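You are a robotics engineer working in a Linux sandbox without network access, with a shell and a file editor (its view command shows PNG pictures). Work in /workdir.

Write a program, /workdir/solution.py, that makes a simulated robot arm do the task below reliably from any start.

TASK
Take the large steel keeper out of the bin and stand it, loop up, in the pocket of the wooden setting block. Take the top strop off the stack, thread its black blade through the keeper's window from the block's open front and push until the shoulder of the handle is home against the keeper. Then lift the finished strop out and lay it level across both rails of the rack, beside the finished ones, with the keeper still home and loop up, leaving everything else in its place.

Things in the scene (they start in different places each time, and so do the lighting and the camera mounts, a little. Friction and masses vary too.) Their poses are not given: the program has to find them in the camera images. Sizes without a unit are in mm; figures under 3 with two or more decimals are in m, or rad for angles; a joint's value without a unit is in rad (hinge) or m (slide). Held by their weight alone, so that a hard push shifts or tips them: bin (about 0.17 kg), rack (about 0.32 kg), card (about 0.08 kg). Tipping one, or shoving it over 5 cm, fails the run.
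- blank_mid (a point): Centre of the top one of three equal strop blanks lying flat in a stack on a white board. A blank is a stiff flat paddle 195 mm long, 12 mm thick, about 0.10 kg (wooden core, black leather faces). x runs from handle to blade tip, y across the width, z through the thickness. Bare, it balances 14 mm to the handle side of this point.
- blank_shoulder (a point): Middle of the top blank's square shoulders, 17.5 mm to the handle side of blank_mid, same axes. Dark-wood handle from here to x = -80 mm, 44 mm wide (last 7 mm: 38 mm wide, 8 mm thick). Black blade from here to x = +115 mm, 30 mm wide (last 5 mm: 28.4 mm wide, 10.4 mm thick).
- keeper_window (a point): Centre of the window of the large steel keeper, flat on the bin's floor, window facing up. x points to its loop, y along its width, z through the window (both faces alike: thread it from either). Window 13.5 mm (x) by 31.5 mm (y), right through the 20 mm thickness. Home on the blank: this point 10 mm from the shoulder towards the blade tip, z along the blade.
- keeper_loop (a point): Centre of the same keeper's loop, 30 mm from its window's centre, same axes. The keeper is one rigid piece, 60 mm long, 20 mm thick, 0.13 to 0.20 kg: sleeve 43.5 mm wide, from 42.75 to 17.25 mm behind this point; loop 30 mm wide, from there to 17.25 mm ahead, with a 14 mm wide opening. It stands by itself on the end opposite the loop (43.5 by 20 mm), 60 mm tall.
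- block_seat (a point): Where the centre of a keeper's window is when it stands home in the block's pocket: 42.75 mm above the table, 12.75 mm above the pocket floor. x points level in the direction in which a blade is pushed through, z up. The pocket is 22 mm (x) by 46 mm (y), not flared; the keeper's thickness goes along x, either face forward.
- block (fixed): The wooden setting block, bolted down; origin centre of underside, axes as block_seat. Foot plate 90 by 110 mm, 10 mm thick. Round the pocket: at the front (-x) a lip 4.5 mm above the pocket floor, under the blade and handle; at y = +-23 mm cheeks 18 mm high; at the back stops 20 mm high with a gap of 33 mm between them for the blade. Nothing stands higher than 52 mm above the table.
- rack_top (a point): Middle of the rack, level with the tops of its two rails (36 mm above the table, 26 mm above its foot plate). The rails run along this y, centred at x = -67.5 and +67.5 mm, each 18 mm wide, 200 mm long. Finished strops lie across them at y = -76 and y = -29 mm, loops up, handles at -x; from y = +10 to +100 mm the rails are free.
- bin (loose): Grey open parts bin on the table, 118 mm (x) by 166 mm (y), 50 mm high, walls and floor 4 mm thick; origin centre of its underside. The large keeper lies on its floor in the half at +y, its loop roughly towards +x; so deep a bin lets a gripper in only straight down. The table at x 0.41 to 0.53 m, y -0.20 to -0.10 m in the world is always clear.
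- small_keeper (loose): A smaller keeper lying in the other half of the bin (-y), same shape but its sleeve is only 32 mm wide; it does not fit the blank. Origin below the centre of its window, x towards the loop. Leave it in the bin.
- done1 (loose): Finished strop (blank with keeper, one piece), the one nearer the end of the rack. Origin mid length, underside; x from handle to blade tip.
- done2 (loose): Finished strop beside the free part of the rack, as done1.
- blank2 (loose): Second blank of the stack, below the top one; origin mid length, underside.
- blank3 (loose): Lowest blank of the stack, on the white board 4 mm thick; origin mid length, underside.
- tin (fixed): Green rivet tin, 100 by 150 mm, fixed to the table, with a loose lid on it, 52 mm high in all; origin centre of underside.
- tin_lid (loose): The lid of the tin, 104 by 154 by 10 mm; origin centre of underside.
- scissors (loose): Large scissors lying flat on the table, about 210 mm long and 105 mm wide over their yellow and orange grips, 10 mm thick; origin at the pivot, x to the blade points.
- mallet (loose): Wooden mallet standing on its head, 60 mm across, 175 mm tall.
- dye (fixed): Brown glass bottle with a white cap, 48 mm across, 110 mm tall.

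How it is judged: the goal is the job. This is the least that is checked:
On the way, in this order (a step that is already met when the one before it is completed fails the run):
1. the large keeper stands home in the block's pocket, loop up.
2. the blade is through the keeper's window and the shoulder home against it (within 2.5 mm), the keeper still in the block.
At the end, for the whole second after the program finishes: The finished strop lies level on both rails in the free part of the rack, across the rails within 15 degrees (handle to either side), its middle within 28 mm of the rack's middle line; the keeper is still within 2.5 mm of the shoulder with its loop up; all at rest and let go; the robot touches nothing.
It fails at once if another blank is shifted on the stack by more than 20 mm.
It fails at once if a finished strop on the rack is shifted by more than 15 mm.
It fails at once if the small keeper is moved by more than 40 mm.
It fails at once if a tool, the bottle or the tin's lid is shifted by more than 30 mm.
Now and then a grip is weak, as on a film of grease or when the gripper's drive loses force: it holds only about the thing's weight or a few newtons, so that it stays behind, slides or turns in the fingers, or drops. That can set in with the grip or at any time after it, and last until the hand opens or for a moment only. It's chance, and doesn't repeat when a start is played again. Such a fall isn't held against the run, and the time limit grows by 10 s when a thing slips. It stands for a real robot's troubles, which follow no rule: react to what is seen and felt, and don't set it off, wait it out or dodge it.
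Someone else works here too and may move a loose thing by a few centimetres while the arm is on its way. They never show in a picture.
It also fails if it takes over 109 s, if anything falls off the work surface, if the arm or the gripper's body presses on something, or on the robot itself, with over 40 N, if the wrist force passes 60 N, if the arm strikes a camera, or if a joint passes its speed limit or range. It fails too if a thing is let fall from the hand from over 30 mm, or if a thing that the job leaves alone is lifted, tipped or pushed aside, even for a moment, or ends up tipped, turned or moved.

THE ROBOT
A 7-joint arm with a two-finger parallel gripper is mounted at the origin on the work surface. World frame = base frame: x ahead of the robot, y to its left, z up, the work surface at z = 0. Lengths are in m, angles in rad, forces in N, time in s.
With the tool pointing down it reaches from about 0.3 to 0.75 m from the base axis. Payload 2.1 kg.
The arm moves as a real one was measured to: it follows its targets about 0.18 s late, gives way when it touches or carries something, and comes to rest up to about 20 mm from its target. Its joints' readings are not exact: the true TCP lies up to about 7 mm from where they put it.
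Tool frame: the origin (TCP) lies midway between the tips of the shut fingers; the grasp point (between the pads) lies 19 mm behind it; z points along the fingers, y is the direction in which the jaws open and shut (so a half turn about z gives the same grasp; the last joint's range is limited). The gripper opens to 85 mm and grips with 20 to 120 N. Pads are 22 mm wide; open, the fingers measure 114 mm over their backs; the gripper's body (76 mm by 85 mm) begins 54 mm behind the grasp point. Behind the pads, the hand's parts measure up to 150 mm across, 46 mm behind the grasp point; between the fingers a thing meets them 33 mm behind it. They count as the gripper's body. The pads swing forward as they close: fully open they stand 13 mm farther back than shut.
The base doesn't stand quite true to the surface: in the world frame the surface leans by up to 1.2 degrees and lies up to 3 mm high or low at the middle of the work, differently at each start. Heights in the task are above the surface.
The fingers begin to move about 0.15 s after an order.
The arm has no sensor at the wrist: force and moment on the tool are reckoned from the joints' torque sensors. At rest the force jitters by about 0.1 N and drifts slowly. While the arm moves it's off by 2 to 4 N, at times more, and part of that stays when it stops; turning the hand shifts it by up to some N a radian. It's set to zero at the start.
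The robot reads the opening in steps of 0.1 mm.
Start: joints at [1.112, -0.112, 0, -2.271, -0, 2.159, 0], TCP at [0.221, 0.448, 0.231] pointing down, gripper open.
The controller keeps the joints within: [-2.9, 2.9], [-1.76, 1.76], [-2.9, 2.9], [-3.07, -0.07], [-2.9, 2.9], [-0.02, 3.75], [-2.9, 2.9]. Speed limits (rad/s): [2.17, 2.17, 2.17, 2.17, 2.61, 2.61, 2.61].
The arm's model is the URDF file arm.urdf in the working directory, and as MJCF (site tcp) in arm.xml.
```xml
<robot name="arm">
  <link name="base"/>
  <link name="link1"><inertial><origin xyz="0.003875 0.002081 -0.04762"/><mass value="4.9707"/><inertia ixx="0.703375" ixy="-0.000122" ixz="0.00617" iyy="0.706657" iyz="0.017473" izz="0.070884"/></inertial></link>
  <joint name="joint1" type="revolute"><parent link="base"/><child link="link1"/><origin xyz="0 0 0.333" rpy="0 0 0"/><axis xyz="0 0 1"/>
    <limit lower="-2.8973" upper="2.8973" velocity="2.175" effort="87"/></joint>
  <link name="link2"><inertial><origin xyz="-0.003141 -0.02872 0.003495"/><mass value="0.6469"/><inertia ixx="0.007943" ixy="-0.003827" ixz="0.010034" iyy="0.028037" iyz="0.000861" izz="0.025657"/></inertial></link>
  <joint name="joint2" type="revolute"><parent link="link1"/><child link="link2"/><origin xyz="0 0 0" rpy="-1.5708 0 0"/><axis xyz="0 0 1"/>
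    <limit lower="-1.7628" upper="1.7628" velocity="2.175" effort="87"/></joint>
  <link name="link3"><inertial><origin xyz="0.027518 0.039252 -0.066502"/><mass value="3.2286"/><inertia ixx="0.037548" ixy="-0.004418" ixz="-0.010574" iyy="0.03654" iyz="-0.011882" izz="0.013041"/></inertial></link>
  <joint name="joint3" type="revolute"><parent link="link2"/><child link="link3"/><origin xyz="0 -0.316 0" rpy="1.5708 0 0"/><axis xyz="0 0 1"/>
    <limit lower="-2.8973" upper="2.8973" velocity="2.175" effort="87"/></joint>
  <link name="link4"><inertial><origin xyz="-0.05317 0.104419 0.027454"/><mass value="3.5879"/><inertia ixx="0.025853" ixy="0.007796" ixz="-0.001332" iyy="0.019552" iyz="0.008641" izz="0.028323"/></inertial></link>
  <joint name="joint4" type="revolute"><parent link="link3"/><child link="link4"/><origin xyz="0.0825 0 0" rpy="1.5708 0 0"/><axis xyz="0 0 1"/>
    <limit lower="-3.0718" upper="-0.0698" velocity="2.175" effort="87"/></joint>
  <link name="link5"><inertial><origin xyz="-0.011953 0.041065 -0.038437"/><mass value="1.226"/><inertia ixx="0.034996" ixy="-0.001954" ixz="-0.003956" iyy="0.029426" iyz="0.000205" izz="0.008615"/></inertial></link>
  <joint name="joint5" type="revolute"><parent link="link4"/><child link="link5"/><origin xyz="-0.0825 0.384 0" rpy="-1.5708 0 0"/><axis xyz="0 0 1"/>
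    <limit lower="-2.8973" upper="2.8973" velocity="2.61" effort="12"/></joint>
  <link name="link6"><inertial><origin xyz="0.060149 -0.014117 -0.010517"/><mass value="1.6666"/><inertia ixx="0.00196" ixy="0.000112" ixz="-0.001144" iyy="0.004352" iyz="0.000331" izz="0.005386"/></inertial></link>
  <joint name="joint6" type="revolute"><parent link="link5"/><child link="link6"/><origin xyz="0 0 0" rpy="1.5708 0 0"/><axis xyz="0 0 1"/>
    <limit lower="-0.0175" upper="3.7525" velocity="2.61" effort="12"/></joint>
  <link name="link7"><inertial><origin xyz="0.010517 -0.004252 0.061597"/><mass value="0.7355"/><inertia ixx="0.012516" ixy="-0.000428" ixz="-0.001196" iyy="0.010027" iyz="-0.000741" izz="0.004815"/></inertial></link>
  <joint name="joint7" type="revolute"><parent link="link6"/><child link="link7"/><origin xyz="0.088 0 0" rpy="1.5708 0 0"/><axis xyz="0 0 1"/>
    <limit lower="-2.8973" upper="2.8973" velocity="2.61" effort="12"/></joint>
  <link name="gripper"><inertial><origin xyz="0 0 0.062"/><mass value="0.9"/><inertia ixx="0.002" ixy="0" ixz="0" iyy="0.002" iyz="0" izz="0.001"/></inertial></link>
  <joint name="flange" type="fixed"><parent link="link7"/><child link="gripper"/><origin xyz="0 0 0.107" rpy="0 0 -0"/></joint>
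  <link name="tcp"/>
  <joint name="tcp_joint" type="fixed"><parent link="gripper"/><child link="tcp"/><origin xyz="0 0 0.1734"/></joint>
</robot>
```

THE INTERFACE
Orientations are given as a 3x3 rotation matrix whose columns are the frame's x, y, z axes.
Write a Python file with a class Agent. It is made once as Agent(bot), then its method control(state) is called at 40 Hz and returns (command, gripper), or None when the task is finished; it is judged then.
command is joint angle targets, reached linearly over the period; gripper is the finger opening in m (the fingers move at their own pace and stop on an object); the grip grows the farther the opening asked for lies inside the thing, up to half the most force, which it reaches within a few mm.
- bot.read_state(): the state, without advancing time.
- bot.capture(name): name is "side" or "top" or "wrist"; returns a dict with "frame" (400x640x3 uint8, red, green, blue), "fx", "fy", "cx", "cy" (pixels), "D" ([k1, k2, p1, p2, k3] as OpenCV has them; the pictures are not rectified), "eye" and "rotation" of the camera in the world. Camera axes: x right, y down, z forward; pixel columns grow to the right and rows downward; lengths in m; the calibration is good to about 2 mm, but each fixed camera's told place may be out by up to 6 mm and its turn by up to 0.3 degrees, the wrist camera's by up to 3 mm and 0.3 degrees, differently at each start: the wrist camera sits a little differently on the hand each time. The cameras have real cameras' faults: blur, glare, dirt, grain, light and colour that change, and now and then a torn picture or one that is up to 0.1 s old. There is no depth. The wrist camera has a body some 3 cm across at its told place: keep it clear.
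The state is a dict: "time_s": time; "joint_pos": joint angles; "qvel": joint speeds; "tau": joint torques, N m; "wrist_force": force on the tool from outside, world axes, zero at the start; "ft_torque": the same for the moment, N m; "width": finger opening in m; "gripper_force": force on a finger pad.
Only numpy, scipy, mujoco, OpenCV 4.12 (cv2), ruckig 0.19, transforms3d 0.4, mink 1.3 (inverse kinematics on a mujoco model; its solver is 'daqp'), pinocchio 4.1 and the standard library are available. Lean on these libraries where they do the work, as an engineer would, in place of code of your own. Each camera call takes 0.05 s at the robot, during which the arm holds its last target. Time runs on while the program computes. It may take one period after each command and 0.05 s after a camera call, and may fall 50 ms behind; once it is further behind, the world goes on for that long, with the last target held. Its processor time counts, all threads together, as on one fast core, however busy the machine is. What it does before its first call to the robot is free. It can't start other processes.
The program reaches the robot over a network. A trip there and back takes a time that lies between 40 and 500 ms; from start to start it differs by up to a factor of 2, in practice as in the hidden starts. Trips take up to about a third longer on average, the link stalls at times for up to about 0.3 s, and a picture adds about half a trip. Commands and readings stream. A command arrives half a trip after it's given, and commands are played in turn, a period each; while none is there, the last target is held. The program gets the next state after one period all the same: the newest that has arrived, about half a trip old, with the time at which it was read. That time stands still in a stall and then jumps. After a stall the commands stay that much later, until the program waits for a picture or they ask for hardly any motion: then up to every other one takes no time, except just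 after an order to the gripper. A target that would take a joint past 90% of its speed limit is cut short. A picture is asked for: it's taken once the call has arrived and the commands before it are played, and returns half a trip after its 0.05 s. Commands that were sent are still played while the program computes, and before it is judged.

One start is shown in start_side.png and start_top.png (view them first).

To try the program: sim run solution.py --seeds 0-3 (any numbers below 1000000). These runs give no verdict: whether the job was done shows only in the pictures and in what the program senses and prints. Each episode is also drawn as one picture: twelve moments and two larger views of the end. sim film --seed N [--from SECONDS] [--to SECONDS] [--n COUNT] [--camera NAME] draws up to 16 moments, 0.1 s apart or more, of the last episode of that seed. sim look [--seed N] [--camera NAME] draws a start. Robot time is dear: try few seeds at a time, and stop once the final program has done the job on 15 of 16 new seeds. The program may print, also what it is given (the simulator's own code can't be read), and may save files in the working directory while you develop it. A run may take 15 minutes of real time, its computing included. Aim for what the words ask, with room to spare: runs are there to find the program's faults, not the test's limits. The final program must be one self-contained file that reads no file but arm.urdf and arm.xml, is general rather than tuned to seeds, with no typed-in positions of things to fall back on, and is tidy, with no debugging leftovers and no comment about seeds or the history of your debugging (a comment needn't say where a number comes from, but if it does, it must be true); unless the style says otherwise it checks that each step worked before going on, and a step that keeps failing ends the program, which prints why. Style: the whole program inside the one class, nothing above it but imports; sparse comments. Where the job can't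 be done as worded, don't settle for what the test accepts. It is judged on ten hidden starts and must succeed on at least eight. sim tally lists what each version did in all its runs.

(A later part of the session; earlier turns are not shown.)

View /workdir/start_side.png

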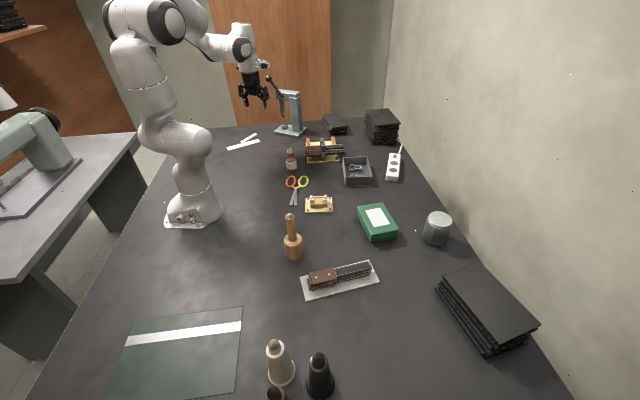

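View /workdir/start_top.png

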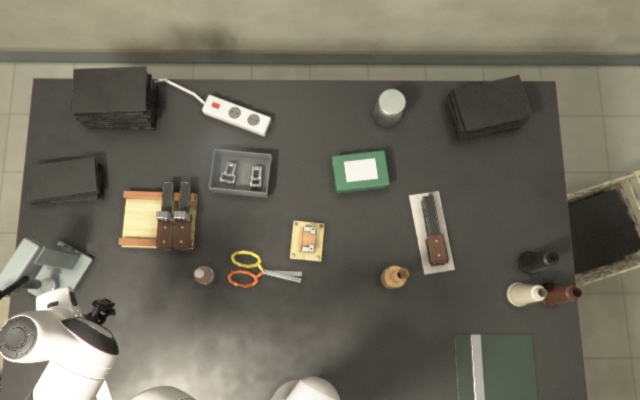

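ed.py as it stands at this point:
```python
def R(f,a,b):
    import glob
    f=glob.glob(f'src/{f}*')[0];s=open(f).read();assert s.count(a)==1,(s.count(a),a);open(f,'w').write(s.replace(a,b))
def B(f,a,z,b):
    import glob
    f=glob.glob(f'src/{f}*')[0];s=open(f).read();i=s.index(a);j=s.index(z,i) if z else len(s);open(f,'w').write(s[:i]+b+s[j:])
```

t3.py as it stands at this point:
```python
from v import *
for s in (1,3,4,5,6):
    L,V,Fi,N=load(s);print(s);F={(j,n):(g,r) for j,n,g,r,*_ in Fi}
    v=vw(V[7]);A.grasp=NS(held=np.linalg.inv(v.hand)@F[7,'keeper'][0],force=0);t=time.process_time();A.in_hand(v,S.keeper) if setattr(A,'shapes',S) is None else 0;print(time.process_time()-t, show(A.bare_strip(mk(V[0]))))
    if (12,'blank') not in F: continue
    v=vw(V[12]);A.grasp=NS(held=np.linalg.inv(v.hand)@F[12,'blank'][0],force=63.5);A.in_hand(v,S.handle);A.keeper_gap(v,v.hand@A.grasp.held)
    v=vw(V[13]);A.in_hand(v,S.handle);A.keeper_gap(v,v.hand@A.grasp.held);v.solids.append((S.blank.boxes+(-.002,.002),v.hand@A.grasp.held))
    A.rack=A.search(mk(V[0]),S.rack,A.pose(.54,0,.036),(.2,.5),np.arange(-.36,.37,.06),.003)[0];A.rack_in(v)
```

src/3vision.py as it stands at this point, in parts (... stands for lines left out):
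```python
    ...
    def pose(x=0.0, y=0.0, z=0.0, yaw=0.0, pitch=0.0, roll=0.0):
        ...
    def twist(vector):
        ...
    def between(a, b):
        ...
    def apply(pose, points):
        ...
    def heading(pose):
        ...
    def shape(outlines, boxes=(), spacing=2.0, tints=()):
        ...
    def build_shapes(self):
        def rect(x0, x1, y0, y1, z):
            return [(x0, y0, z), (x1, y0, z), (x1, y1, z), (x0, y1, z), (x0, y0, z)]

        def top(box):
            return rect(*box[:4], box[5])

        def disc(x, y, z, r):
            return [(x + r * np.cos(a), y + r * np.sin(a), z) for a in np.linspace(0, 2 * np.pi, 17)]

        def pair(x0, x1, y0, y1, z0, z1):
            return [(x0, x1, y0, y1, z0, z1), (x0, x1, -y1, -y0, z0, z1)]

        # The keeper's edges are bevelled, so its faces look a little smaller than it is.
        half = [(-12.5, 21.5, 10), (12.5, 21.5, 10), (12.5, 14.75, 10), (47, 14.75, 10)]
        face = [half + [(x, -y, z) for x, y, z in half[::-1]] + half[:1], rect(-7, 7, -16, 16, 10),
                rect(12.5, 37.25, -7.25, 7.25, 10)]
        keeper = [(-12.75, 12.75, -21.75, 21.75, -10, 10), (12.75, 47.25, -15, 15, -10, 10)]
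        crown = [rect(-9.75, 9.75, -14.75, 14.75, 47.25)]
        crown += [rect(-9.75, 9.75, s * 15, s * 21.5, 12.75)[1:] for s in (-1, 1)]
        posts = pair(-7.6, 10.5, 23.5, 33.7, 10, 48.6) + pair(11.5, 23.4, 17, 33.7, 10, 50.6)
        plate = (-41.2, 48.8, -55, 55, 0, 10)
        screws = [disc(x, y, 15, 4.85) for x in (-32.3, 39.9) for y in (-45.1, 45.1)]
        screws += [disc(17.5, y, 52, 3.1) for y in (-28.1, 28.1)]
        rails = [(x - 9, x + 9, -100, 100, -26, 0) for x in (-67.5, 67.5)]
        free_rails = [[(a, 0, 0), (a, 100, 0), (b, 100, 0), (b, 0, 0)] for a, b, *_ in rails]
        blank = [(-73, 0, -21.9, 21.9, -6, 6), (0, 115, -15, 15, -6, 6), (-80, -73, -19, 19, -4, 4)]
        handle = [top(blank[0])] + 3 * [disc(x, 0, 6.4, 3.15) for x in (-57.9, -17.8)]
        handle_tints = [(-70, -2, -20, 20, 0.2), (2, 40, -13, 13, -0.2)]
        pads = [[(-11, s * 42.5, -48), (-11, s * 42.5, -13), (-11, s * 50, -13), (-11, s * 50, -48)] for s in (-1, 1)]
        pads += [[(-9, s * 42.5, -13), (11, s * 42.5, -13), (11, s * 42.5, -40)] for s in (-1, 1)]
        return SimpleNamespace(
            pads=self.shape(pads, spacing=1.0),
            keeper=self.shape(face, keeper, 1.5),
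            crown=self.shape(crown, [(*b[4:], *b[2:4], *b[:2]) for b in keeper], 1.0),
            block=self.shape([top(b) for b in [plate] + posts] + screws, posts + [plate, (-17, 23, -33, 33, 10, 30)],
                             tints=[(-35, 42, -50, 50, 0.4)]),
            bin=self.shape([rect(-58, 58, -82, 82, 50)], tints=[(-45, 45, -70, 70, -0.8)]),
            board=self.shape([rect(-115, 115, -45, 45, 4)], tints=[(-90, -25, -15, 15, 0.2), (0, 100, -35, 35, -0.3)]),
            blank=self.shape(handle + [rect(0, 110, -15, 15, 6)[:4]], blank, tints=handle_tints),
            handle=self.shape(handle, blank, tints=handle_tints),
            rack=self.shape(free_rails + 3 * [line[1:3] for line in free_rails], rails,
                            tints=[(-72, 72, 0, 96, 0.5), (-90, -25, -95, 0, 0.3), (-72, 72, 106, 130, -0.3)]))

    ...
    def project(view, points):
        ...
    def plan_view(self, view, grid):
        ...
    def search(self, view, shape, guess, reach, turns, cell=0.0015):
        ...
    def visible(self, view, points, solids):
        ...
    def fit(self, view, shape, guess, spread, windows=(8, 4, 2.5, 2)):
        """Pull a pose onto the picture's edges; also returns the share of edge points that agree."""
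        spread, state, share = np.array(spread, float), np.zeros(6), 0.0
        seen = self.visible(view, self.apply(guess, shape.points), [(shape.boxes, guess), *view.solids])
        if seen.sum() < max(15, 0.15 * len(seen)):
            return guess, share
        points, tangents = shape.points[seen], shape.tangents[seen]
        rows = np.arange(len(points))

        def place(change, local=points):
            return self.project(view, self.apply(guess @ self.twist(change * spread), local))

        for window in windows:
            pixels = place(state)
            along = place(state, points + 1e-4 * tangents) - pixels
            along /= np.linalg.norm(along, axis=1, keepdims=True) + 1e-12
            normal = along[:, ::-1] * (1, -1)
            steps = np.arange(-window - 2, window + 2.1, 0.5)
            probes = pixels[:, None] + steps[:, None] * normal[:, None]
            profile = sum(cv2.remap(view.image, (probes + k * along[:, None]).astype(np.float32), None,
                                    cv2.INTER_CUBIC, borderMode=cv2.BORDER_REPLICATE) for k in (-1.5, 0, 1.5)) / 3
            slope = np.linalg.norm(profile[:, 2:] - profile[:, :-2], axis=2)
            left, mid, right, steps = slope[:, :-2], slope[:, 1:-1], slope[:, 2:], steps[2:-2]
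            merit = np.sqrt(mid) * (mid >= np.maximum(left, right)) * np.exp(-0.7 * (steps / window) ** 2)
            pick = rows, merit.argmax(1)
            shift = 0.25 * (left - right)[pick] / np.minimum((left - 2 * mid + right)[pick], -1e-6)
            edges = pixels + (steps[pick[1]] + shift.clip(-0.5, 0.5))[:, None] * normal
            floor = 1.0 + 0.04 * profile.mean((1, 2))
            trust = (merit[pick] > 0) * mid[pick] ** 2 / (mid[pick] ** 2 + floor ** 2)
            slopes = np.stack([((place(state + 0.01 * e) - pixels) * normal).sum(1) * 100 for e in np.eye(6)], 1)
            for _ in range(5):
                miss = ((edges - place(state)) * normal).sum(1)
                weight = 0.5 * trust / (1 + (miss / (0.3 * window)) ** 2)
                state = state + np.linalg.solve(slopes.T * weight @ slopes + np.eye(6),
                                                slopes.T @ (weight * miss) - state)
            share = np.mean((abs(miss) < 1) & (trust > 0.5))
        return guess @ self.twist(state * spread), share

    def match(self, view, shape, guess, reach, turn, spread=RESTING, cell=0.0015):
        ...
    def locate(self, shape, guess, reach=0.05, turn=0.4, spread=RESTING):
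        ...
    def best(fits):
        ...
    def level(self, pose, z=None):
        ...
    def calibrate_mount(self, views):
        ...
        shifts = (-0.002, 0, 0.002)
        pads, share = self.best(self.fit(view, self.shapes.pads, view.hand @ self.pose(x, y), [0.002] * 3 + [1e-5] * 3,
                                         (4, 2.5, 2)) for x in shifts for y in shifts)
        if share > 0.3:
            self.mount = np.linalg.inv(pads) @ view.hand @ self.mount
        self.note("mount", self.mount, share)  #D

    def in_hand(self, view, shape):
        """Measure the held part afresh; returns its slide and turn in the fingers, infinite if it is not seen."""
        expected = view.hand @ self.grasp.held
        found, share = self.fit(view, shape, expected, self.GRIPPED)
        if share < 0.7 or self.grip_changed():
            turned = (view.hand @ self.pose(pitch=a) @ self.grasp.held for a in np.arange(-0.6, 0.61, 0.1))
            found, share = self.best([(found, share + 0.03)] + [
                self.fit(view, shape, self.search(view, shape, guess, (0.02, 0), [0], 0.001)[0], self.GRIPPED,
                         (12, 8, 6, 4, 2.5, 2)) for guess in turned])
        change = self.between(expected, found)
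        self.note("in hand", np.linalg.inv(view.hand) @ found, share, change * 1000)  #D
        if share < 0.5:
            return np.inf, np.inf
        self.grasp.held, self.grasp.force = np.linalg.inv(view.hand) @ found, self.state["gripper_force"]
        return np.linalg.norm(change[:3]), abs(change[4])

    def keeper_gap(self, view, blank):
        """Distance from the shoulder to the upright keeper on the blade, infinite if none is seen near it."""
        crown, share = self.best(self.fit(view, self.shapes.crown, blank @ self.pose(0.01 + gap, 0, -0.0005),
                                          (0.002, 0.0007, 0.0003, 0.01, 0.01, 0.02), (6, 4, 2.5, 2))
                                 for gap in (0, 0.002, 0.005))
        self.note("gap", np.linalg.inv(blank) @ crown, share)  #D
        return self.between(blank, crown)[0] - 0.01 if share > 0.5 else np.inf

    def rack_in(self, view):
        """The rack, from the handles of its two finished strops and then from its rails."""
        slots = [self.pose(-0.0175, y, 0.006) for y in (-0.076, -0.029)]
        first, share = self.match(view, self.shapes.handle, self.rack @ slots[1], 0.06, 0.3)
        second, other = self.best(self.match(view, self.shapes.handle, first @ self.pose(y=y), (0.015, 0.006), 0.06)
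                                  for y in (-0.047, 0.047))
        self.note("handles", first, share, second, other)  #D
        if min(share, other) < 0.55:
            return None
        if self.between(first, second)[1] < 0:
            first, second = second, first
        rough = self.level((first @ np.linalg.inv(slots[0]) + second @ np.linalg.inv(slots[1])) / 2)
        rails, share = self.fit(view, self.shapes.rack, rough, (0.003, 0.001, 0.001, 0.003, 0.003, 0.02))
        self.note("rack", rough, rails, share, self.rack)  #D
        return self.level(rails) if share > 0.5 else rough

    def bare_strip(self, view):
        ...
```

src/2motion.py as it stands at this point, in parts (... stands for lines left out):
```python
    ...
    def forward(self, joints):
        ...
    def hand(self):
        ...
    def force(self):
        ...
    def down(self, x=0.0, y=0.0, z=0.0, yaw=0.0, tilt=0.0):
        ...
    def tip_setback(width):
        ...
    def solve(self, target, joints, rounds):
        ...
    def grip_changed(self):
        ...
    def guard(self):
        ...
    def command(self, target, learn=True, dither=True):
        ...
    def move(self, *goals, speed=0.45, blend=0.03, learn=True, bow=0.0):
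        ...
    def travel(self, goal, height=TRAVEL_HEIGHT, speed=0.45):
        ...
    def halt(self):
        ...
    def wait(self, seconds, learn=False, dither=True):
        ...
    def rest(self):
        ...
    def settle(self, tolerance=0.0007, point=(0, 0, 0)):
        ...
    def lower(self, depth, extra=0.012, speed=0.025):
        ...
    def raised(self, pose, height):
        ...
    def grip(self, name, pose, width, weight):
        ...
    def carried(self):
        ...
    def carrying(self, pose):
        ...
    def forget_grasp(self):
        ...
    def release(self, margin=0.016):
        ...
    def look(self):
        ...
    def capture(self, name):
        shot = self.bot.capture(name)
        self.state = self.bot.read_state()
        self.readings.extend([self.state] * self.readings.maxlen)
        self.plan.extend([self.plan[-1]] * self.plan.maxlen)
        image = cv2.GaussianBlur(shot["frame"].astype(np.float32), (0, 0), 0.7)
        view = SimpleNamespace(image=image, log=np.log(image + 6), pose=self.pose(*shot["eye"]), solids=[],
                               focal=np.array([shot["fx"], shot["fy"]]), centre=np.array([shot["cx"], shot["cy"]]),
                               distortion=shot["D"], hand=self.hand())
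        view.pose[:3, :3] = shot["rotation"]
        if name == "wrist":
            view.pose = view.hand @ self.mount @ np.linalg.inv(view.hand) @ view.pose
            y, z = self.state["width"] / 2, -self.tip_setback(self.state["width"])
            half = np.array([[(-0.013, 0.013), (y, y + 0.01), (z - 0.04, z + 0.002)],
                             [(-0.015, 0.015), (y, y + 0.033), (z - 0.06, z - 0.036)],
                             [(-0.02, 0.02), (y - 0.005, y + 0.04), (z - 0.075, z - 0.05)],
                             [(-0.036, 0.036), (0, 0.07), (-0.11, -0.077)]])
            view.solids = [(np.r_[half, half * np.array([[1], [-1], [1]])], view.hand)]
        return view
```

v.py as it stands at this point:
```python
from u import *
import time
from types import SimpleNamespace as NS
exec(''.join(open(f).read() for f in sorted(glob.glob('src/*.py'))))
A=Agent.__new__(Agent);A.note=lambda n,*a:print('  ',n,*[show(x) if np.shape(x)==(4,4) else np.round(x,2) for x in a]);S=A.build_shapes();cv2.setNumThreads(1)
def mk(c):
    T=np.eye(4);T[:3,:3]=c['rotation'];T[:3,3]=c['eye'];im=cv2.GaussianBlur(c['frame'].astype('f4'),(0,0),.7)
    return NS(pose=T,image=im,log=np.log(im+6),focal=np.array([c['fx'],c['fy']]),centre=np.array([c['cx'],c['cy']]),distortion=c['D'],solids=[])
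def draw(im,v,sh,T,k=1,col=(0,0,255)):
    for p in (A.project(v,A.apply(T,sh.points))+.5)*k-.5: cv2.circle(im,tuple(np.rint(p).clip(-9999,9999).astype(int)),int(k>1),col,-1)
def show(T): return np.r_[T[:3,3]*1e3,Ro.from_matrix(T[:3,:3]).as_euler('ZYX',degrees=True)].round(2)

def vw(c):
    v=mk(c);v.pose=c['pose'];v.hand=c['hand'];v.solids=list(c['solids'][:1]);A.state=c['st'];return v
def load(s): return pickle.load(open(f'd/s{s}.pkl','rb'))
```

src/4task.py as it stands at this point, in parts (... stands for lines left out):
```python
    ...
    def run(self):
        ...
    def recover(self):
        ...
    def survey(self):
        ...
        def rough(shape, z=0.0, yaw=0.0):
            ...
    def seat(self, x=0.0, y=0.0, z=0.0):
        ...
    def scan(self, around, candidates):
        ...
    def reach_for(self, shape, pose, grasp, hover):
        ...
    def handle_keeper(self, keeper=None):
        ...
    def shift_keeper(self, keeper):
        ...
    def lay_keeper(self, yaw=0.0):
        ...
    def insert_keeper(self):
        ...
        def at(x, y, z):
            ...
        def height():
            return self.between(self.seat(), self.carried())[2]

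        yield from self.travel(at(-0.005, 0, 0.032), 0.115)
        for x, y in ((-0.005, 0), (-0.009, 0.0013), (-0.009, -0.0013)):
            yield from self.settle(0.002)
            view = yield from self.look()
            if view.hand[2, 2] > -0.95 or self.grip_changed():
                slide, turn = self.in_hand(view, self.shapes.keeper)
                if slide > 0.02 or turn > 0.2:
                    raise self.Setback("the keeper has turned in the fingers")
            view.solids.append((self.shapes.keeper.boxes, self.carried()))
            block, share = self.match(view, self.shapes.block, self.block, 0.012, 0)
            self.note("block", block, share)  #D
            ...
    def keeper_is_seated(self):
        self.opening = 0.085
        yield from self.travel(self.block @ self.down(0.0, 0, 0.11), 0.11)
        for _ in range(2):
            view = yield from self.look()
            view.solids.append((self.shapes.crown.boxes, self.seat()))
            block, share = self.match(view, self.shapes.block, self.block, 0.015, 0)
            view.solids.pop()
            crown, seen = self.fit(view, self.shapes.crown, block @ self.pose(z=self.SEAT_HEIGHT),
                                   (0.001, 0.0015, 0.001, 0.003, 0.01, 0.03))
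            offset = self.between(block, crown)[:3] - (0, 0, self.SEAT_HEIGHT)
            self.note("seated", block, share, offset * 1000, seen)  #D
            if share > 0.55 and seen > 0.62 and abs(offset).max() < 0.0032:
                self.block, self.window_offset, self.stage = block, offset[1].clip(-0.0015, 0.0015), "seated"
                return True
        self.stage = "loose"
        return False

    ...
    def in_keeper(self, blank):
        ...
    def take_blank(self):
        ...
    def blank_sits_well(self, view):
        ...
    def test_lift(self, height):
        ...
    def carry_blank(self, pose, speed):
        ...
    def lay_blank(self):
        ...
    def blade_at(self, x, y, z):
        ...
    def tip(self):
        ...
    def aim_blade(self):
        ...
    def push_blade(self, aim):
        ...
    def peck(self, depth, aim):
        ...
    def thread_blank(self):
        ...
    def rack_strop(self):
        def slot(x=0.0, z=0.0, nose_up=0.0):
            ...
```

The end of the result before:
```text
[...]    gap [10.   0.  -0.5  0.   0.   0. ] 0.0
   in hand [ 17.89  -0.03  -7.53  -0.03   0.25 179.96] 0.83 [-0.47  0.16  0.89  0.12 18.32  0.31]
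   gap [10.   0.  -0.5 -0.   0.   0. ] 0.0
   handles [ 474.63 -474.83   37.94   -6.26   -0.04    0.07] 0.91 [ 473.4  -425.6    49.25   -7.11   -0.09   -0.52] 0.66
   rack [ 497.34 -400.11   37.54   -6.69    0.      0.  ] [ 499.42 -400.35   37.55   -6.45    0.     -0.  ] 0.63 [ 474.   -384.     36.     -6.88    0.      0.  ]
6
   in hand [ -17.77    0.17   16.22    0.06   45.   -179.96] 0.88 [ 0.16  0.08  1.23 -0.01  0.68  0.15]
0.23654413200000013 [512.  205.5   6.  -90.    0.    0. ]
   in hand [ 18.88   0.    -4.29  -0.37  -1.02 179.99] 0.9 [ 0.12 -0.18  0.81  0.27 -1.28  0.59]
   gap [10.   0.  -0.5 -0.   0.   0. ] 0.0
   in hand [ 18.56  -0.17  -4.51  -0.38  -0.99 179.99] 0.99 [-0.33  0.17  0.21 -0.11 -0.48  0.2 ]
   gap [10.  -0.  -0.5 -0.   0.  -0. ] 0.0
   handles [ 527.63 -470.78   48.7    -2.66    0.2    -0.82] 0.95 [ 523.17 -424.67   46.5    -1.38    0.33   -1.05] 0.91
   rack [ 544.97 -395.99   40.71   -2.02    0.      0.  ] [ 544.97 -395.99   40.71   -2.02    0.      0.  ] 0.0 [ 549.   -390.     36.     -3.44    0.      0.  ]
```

```bash
cd /workdir; cat > t4.py <<'E'
from v import *
A.shapes=S;o=[]
for s in (3,5,6):
    L,V,Fi,N=load(s);F={(j,n):(g,r) for j,n,g,r,*_ in Fi};row=[]
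    v=vw(V[12]);A.grasp=NS(held=np.linalg.inv(v.hand)@F[12,'blank'][0],force=63.5)
    for i in (12,13):
        v=vw(V[i]);A.in_hand(v,S.handle);B=v.hand@A.grasp.held
        im=cv2.resize(bright(V[i]['frame']),None,fx=4,fy=4,interpolation=cv2.INTER_CUBIC);draw(im,v,S.crown,B@A.pose(.01),4);draw(im,v,S.keeper,B@A.pose(.01,pitch=-np.pi/2),4,(0,255,0));draw(im,v,S.handle,B,4,(255,255,0));row.append(im[1000:,1100:1900])
    o.append(np.hstack(row))
cv2.imwrite('m.png',np.vstack(o))
E
python t4.py >/dev/null
```

View /workdir/m.png

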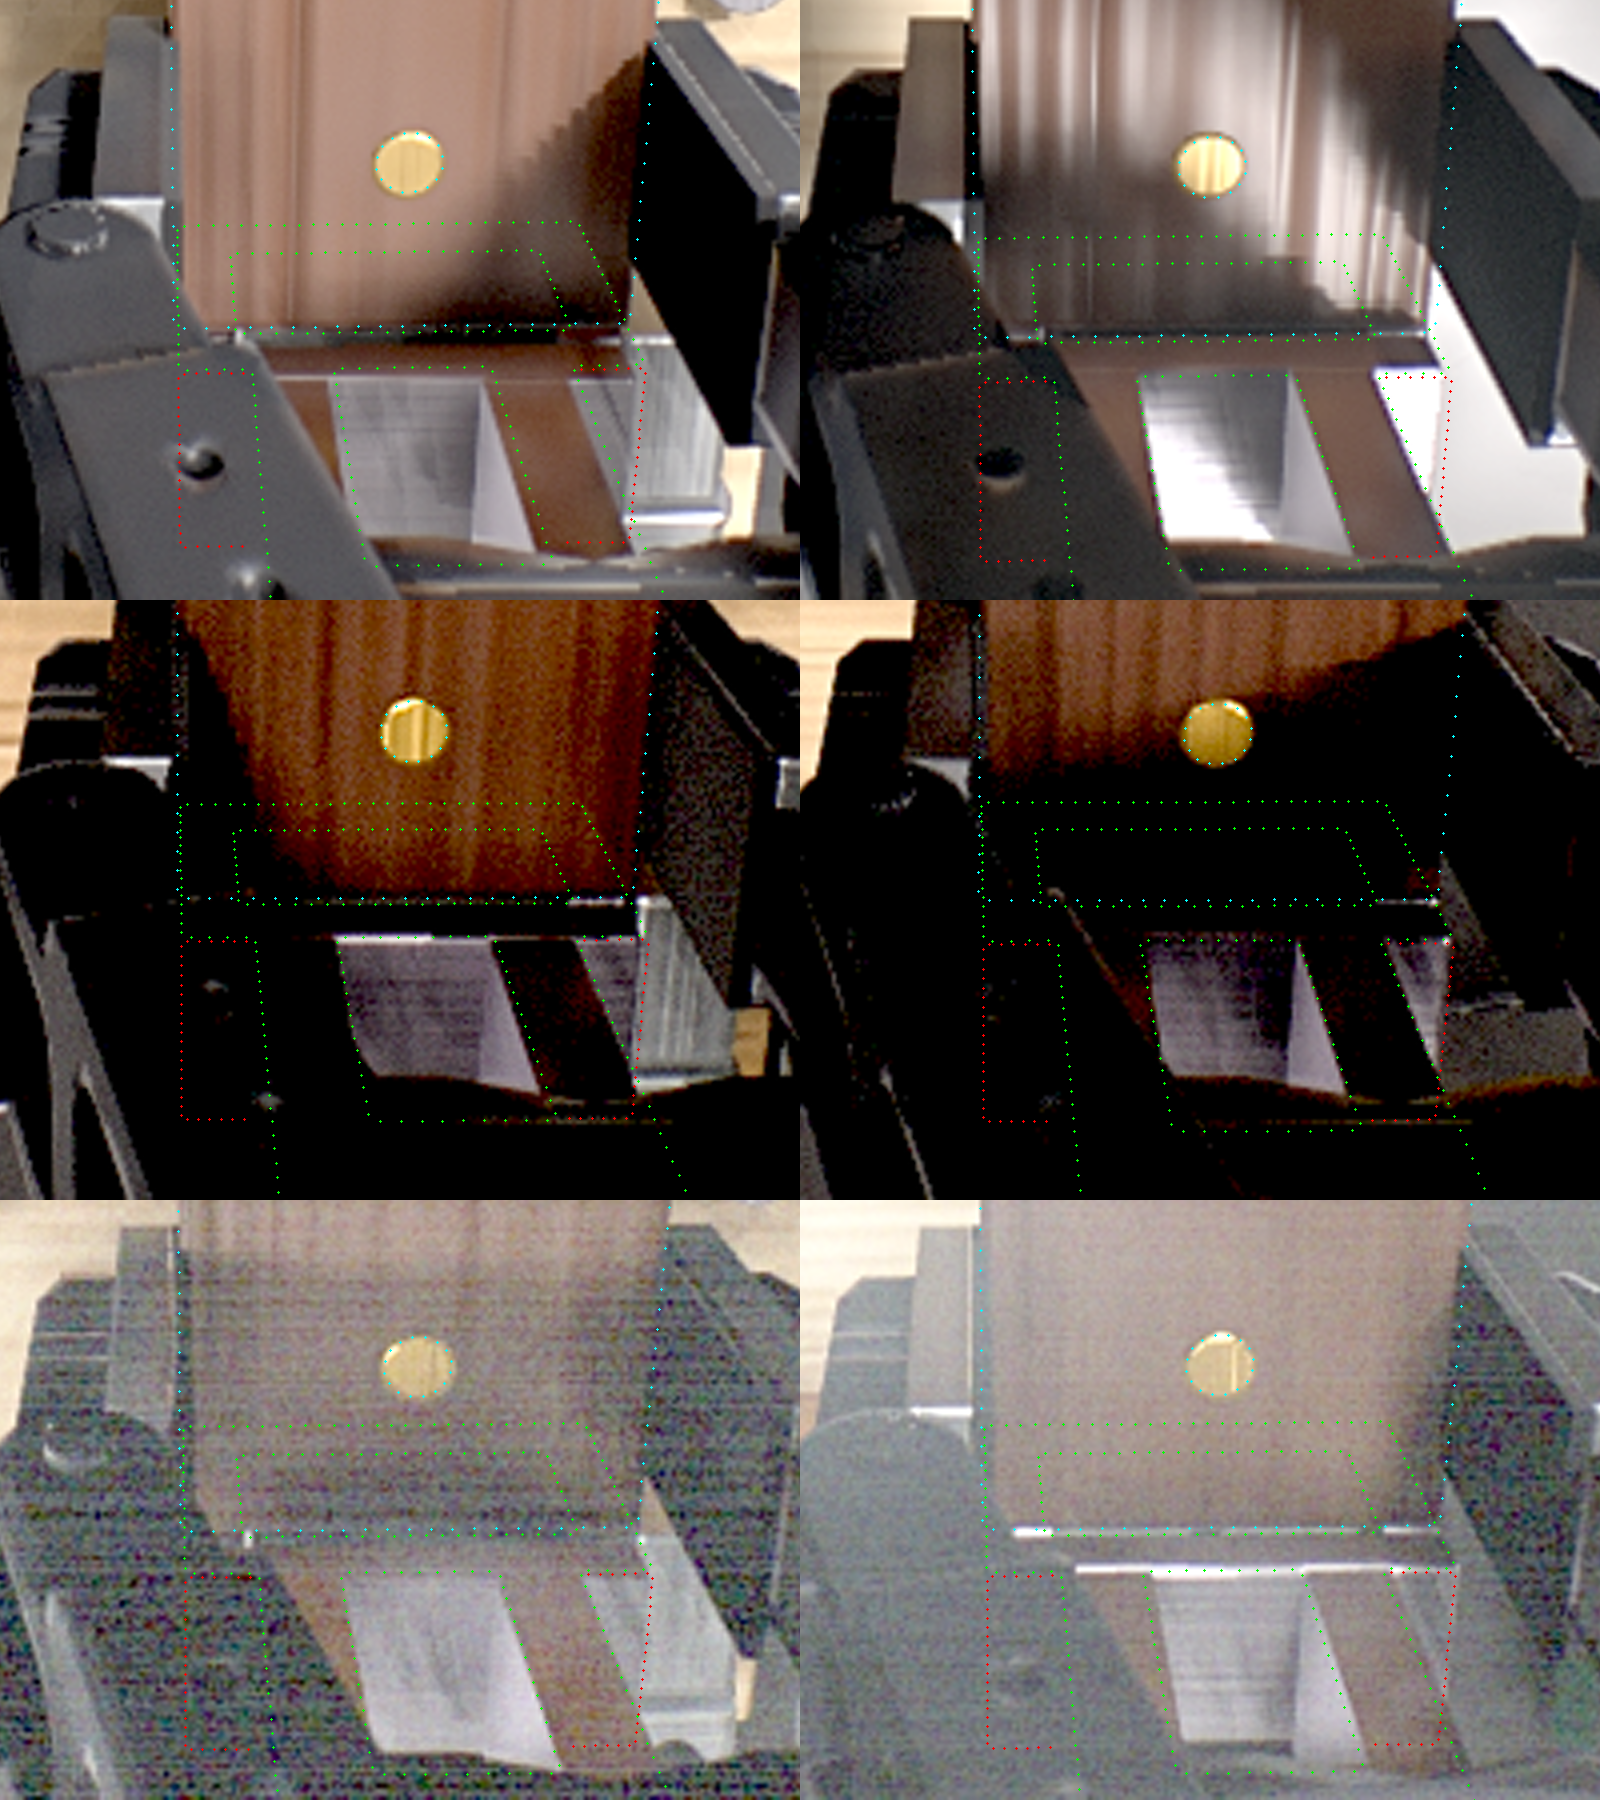

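```bash
cd /workdir; python - <<'E'
from ed import *
R(3,"        posts = pair",'''        throat = [[(-9.9, s * y, z) for y, z in line] for s in (-1, 1)
                  for line in ([(7.25, 24), (7.25, 12.6), (0, 12.6)], [(14.75, 24), (14.75, 12.6), (21.5, 12.6)])]
        posts = pair''')
R(3,"            block=self.shape","            throat=self.shape(throat, spacing=0.7),\n            block=self.shape")
B(3,"    def keeper_gap","    def rack_in",'''    def keeper_gap(self, view, blank):
        """Distance from the shoulder to the upright keeper on the blade, infinite if none is seen near it."""
        shape = self.shapes.throat if self.grasp else self.shapes.crown
        keeper, share = self.best(self.fit(view, shape, blank @ self.pose(0.01 + gap, 0, -0.0005),
                                           (0.002, 0.0007, 0.0003, 0.01, 0.003, 0.02), (4, 2.5, 2))
                                  for gap in np.arange(0, 0.013, 0.002))
        self.note("gap", np.linalg.inv(blank) @ keeper, share)  #D
        return self.between(blank, keeper)[0] - 0.01 if share > 0.5 else np.inf

''')
R(3,"floor = 1.0 + 0.04 * profile.mean((1, 2))","floor = np.maximum(1.0 + 0.04 * profile.mean((1, 2)), 2 * view.grain)")
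R(2,'''hand=self.hand())
''','''hand=self.hand(),
                               grain=np.median(np.linalg.norm(np.diff(image[::4], axis=1), axis=2)))
''')
s=open('v.py').read().replace("solids=[])","solids=[],grain=np.median(np.linalg.norm(np.diff(im[::4],axis=1),axis=2)))");open('v.py','w').write(s)
E
cat > t3.py <<'E'
from v import *
A.shapes=S;nt=A.note
for s in (1,3,4,5,6):
    L,V,Fi,N=load(s);F={(j,n):(g,r) for j,n,g,r,*_ in Fi};print(s,[round(float(vw(c).grain),1) for c in V])
    v=vw(V[8]);B=F[8,'block'][1][0];print(' crown',A.fit(v,S.crown,B@A.pose(z=.04275),(0.001, 0.0015, 0.001, 0.003, 0.01, 0.03))[1],'empty',A.fit(vw(V[1]),S.crown,F[1,'block'][1][0]@A.pose(z=.04275),(0.001, 0.0015, 0.001, 0.003, 0.01, 0.03))[1])
    for sh,z in (('keeper',.012),('crown',.01275),('handle',.035)):
        t=time.process_time();print(' ',sh,[round(A.match(vw(V[i]),getattr(S,sh),A.pose(*V[i]['hand'][:2,3],z),(.13,.18),np.pi,A.FALLEN,.0025)[1],2) for i in (1,2,9)],round((time.process_time()-t)/3,2))
    v=vw(V[7]);A.grasp=NS(held=np.linalg.inv(v.hand)@F[7,'keeper'][0],force=0);A.in_hand(v,S.keeper);v.solids.append((S.keeper.boxes,v.hand@A.grasp.held));nt('blk',*A.match(v,S.block,F[7,'block'][0],.012,0))
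    if (12,'blank') not in F: continue
    v=vw(V[12]);A.grasp=NS(held=np.linalg.inv(v.hand)@F[12,'blank'][0],force=63.5)
    for i in (12,13):
        v=vw(V[i]);A.in_hand(v,S.handle)
        for d in (0,-.004): A.keeper_gap(v,v.hand@A.grasp.held@A.pose(d))
    v=vw(V[11]);print('  none');A.keeper_gap(v,v.hand@A.grasp.held)
E
python t3.py | sed 's/np.float64//g'
```

```text
1 [0.9, 0.5, 0.6, 0.5, 0.5, 0.5, 0.4, 0.5, 0.5, 0.6, 0.6, 0.6]
 crown 0.9078014184397163 empty 0.6771653543307087
  keeper [(0.31), (1.0), (0.36)] 0.24
  crown [(0.83), (0.72), (0.66)] 0.19
  handle [(0.64), (0.55), (0.96)] 0.27
   in hand [ -18.85    1.35   16.08    0.07   44.69 -179.94] 0.89 [ 0.13 -1.27  2.11 -0.34  5.2  -0.86]
   blk [472.94  18.23   2.54 -81.61  -0.29  -0.7 ] 0.7
3 [1.2, 0.5, 0.5, 0.6, 0.5, 0.6, 0.6, 0.6, 0.5, 0.5, 0.5, 0.5, 0.5, 0.8, 0.7]
 crown 0.8642857142857143 empty 0.7293233082706767
  keeper [(0.36), (0.91), (0.41)] 0.23
  crown [(0.53), (0.78), (0.66)] 0.19
  handle [(0.5), (0.55), (0.88)] 0.28
   in hand [ -19.14    0.27   14.93    0.1    45.54 -179.94] 0.77 [ 0.63 -0.19  2.37 -0.32 -8.64  0.07]
   blk [458.   -24.9   -1.77 -88.22  -0.38   1.18] 0.84
   in hand [ 19.25  -0.06  -4.76  -0.51  -0.33 179.92] 0.95 [ 0.31  0.16 -0.95 -0.53  6.89 -0.99]
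   gap [11.06 -0.58 -0.47 -0.68  0.    0.37] 1.0
   gap [15.06 -0.58 -0.47 -0.68  0.    0.37] 1.0
   in hand [ 19.45  -0.16  -6.26  -0.45   1.45 179.9 ] 0.74 [  0.19   0.09   1.5   -0.47 -31.01  -1.03]
   gap [ 9.58 -0.37 -0.61 -0.72 -0.    0.09] 0.86
   gap [13.53 -0.39 -0.58 -0.8   0.    0.1 ] 0.88
  none
   gap [21.76  0.3  -0.51 -0.06 -0.   -0.08] 0.17
4 [1.0, 0.6, 1.1, 1.3, 0.7, 0.7, 1.0, 0.9, 0.7, 0.6, 0.6, 0.6]
 crown 0.6099290780141844 empty 0.5555555555555556
  keeper [(0.55), (1.0), (0.23)] 0.23
  crown [(0.4), (0.66), (0.59)] 0.18
  handle [(0.53), (0.62), (0.93)] 0.27
   in hand [-10.54   0.05  23.19  -0.04  54.22 179.99] 0.93 [   0.67    0.14   -8.63    0.22 -160.14    0.4 ]
   blk [492.19 -10.2    4.61 -96.54  -1.01  -0.49] 0.85
5 [0.9, 0.4, 0.4, 0.5, 0.5, 0.5, 0.6, 0.5, 0.5, 0.4, 0.4, 0.4, 0.6, 0.5, 0.5]
 crown 0.9571428571428572 empty 0.6240601503759399
  keeper [(0.53), (0.94), (0.47)] 0.22
  crown [(0.75), (0.63), (0.67)] 0.19
  handle [(0.56), (0.52), (1.0)] 0.27
   in hand [ -18.34    0.3    15.37    0.04   45.64 -179.95] 0.79 [ 0.61 -0.06  1.91  0.17 -8.98 -0.06]
   blk [487.65  12.54   1.4  -93.17   0.66   0.39] 0.69
   in hand [ 18.38   0.13  -6.65  -0.01   1.31 179.95] 0.88 [  0.06  -0.35   0.89  -0.04 -18.61   0.18]
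   gap [10.78  0.06 -0.53  0.85 -0.   -0.12] 0.95
   gap [14.78  0.06 -0.53  0.85 -0.   -0.12] 0.95
   in hand [ 17.89  -0.03  -7.52  -0.03   0.26 179.96] 0.83 [-0.47  0.17  0.88  0.12 18.31  0.31]
   gap [ 9.39  0.   -0.54 -1.17  0.    0.2 ] 0.75
   gap [13.39  0.   -0.54 -1.17  0.    0.2 ] 0.75
  none
   gap [12.59  0.64 -0.46 -0.47  0.   -0.09] 0.13
6 [3.3, 3.7, 4.2, 3.8, 4.5, 4.6, 3.3, 4.1, 3.8, 3.0, 2.9, 3.0, 4.3, 3.5, 3.5]
 crown 0.8936170212765957 empty 0.49624060150375937
  keeper [(0.56), (1.0), (0.28)] 0.24
  crown [(0.64), (0.76), (0.61)] 0.19
  handle [(0.42), (0.47), (0.95)] 0.27
   in hand [ -17.78    0.19   16.15    0.06   45.09 -179.96] 0.8 [ 0.2   0.06  1.28  0.02 -0.94  0.16]
   blk [476.14 -19.58   3.9  -91.63  -0.4   -0.66] 0.81
   in hand [ 18.88   0.03  -4.29  -0.36  -1.04 179.99] 0.86 [ 0.12 -0.21  0.81  0.3  -0.83  0.34]
   gap [10.87  0.23 -0.45 -0.44  0.    0.01] 0.97
   gap [14.87  0.23 -0.45 -0.44  0.    0.01] 0.97
   in hand [ 18.56  -0.16  -4.51  -0.37  -0.99 179.99] 0.98 [-0.32  0.2   0.21 -0.1  -0.96  0.28]
   gap [ 9.73  0.54 -0.53 -0.69 -0.   -0.14] 1.0
   gap [13.73  0.54 -0.53 -0.69 -0.   -0.14] 1.0
  none
   gap [16.74  0.28 -0.47 -0.25  0.   -0.04] 0.23
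```

```bash
cd /workdir; python - <<'E'
from ed import *
B(3,"            profile = sum(","            slope = np",'''            strips = [cv2.remap(view.image, (probes + k * along[:, None]).astype(np.float32), None, cv2.INTER_CUBIC,
                                borderMode=cv2.BORDER_REPLICATE) for k in (-1.5, 0, 1.5)]
            profile = sum(strips) / 3
''')
R(3,"            share = np.mean((abs(miss) < 1) & (trust > 0.5))\n",'''        askew = np.linalg.norm((strips[2] - strips[0])[:, 2:-2][pick], axis=1) / 3 - 0.5 * view.grain
        share = np.mean((abs(miss) < 1) * (askew < 0.3 * mid[pick]) * (2.5 * trust - 0.9).clip(0, 1))
''')
R(3,"spread, state, share = np.array(spread, float), np.zeros(6), 0.0","spread, state = np.array(spread, float), np.zeros(6)")
R(3,"return guess, share","return guess, 0.0")
R(3,"        rails = [","        front = [[(-41.2, -55, 0), (-41.2, 55, 0)]]\n        rails = [")
R(3,"+ screws, posts + [plate, (-17, 23, -33, 33, 10, 30)],\n                             tints","+ screws + front,\n                             posts + [plate, (-17, 23, -33, 33, 10, 30)], tints")
R(3,"for b in keeper], 1.0),","for b in keeper], 1.0, [(-7, 7, -12, 12, -0.6)]),")
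R(3,"    def in_hand(",'''    def block_in(self, view, keeper):
        view = SimpleNamespace(**{**vars(view), "solids": view.solids + [(self.shapes.keeper.boxes, keeper)]})
        shifts = (-0.004, 0, 0.004)
        return self.best(self.fit(view, self.shapes.block, self.block @ self.pose(x, y), self.RESTING)
                         for x in shifts for y in shifts)

    def pocket_shows_steel(self, view, block):
        """Is the colour over the pocket nearer that of the steel caps than that of the wooden plate?"""
        def warmth(xs, ys, z):
            u, v = self.project(view, self.apply(block, [(x, y, z) for x in xs for y in ys])).astype(int).T
            return np.median(view.log[v.clip(0, 399), u.clip(0, 639)] @ (1, 0, -1))

        span = np.linspace(-0.006, 0.006, 7)
        pocket, wood = warmth(span, span, 0.09), warmth(span - 0.032, 4 * span, 0.01)
        steel = warmth(span, (-0.031, -0.028, 0.028, 0.031), 0.0486)
        self.note("warmth", pocket, wood, steel)  #D
        return abs(pocket - steel) < abs(pocket - wood) + 0.03

    def in_hand(''')
B(4,"            view.solids.append((self.shapes.keeper.boxes","            self.note(\"block\"","            block, share = self.block_in(view, self.carried())\n")
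B(4,"            view.solids.append((self.shapes.crown","            crown, seen","            block, share = self.block_in(view, self.seat() @ self.upright)\n")
R(4,"share > 0.55 and seen > 0.62 and abs(offset).max() < 0.0032:","min(share, seen) > 0.45 and abs(offset).max() < 0.0032 and self.pocket_shows_steel(view, block):")
s=open('t3.py').read()
s=s.replace("v.solids.append((S.keeper.boxes,v.hand@A.grasp.held));nt('blk',*A.match(v,S.block,F[7,'block'][0],.012,0))","A.block=F[7,'block'][0];nt('blk',*A.block_in(v,v.hand@A.grasp.held));A.pocket_shows_steel(vw(V[8]),B);A.pocket_shows_steel(vw(V[1]),F[1,'block'][1][0]);A.mount=np.eye(4);A.calibrate_mount([vw(V[1]),vw(V[2])])").replace("(0,-.004)","(0,)")
open('t3.py','w').write(s)
E
python t3.py | sed 's/np.float64//g'
```

```text
1 [0.9, 0.5, 0.6, 0.5, 0.5, 0.5, 0.4, 0.5, 0.5, 0.6, 0.6, 0.6]
 crown 0.80851066 empty 0.50668645
  keeper [np.float32(0.23), np.float32(0.96), np.float32(0.3)] 0.24
  crown [np.float32(0.72), np.float32(0.63), np.float32(0.63)] 0.19
  handle [np.float32(0.38), np.float32(0.37), np.float32(0.9)] 0.28
   in hand [ -18.85    1.35   16.08    0.07   44.69 -179.94] 0.75 [ 0.13 -1.27  2.11 -0.34  5.2  -0.86]
   blk [474.02  10.77   2.47 -81.55   0.22  -0.57] 0.72
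   warmth -0.1 0.48 -0.06
   warmth 0.59 0.43 -0.06
   mount [-1.83 -1.62 -0.04 -0.   -0.    0.  ] 0.46
3 [1.2, 0.5, 0.5, 0.6, 0.5, 0.6, 0.6, 0.6, 0.5, 0.5, 0.5, 0.5, 0.5, 0.8, 0.7]
 crown 0.7285714 empty 0.6315789
  keeper [np.float32(0.24), np.float32(0.85), np.float32(0.37)] 0.22
  crown [np.float32(0.44), np.float32(0.63), np.float32(0.62)] 0.19
  handle [np.float32(0.27), np.float32(0.45), np.float32(0.85)] 0.29
   in hand [ -18.81    0.69   13.24    0.15   48.91 -179.87] 0.65 [  2.06  -0.61   3.33   0.18 -67.32  -0.41]
   blk [458.02 -25.25  -1.81 -88.32  -0.4    1.3 ] 0.68
   warmth 0.02 0.46 -0.0
   warmth 0.46 0.47 0.0
   mount [-0.37  0.53  1.26  0.   -0.    0.  ] 0.51
   in hand [ 19.25  -0.06  -4.76  -0.51  -0.33 179.92] 0.91 [ 0.31  0.16 -0.95 -0.53  6.89 -0.99]
   gap [11.06 -0.58 -0.47 -0.68  0.    0.37] 0.92
   in hand [ 19.45  -0.16  -6.26  -0.45   1.45 179.9 ] 0.72 [  0.19   0.09   1.5   -0.47 -31.01  -1.03]
   gap [ 9.58 -0.37 -0.61 -0.72 -0.    0.09] 0.75
  none
   gap [21.76  0.3  -0.51 -0.06 -0.   -0.08] 0.01
4 [1.0, 0.6, 1.1, 1.3, 0.7, 0.7, 1.0, 0.9, 0.7, 0.6, 0.6, 0.6]
 crown 0.39970052 empty 0.4857428
  keeper [np.float32(0.47), np.float32(0.97), np.float32(0.19)] 0.23
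  crown [np.float32(0.35), np.float32(0.65), np.float32(0.54)] 0.19
  handle [np.float32(0.33), np.float32(0.38), np.float32(0.86)] 0.28
   in hand [-10.54   0.05  23.19  -0.04  54.22 179.99] 0.83 [   0.67    0.14   -8.63    0.22 -160.14    0.4 ]
   blk [492.18 -10.18   4.66 -96.53  -1.03  -0.46] 0.67
   warmth 0.33 0.44 0.01
   warmth 0.49 0.47 0.02
   mount [-0.33  0.37 -2.13  0.    0.    0.  ] 0.56
5 [0.9, 0.4, 0.4, 0.5, 0.5, 0.5, 0.6, 0.5, 0.5, 0.4, 0.4, 0.4, 0.6, 0.5, 0.5]
 crown 0.82857144 empty 0.5078489
  keeper [np.float32(0.42), np.float32(0.91), np.float32(0.39)] 0.24
  crown [np.float32(0.48), np.float32(0.72), np.float32(0.62)] 0.2
  handle [np.float32(0.38), np.float32(0.27), np.float32(0.95)] 0.28
   in hand [ -18.34    0.3    15.37    0.04   45.64 -179.95] 0.71 [ 0.61 -0.06  1.91  0.17 -8.98 -0.06]
   blk [487.34   7.01   1.54 -93.2    0.49   0.33] 0.72
   warmth 0.04 0.76 0.03
   warmth 0.7 0.74 0.03
   mount [ 1.68  1.18 -1.62 -0.   -0.    0.  ] 0.48
   in hand [ 18.38   0.13  -6.65  -0.01   1.31 179.95] 0.79 [  0.06  -0.35   0.89  -0.04 -18.61   0.18]
   gap [10.78  0.06 -0.53  0.85 -0.   -0.12] 0.86
   in hand [ 17.89  -0.03  -7.52  -0.03   0.26 179.96] 0.75 [-0.47  0.17  0.88  0.12 18.31  0.31]
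   gap [ 9.39  0.   -0.54 -1.17  0.    0.2 ] 0.63
  none
   gap [17.8   0.26 -0.49 -0.15  0.   -0.01] 0.03
6 [3.3, 3.7, 4.2, 3.8, 4.5, 4.6, 3.3, 4.1, 3.8, 3.0, 2.9, 3.0, 4.3, 3.5, 3.5]
 crown 0.814892 empty 0.4630818
  keeper [np.float32(0.49), np.float32(0.96), np.float32(0.27)] 0.22
  crown [np.float32(0.46), np.float32(0.71), np.float32(0.6)] 0.19
  handle [np.float32(0.27), np.float32(0.37), np.float32(0.88)] 0.26
   in hand [ -17.78    0.19   16.15    0.06   45.09 -179.96] 0.73 [ 0.2   0.06  1.28  0.02 -0.94  0.16]
   blk [476.14 -19.53   3.92 -91.61  -0.36  -0.68] 0.66
   warmth -0.01 0.33 -0.01
   warmth 0.3 0.24 -0.02
   mount [-0.78  1.2   2.15  0.   -0.    0.  ] 0.51
   in hand [ 18.88   0.03  -4.29  -0.36  -1.04 179.99] 0.79 [ 0.12 -0.21  0.81  0.3  -0.83  0.34]
   gap [10.91  0.24 -0.48 -0.41 -0.    0.01] 0.89
   in hand [ 18.56  -0.16  -4.51  -0.37  -0.99 179.99] 0.95 [-0.32  0.2   0.21 -0.1  -0.96  0.28]
   gap [10.9   0.94 -0.49  0.15 -0.   -0.3 ] 0.84
  none
   gap [16.74  0.28 -0.47 -0.25  0.   -0.04] 0.11
```

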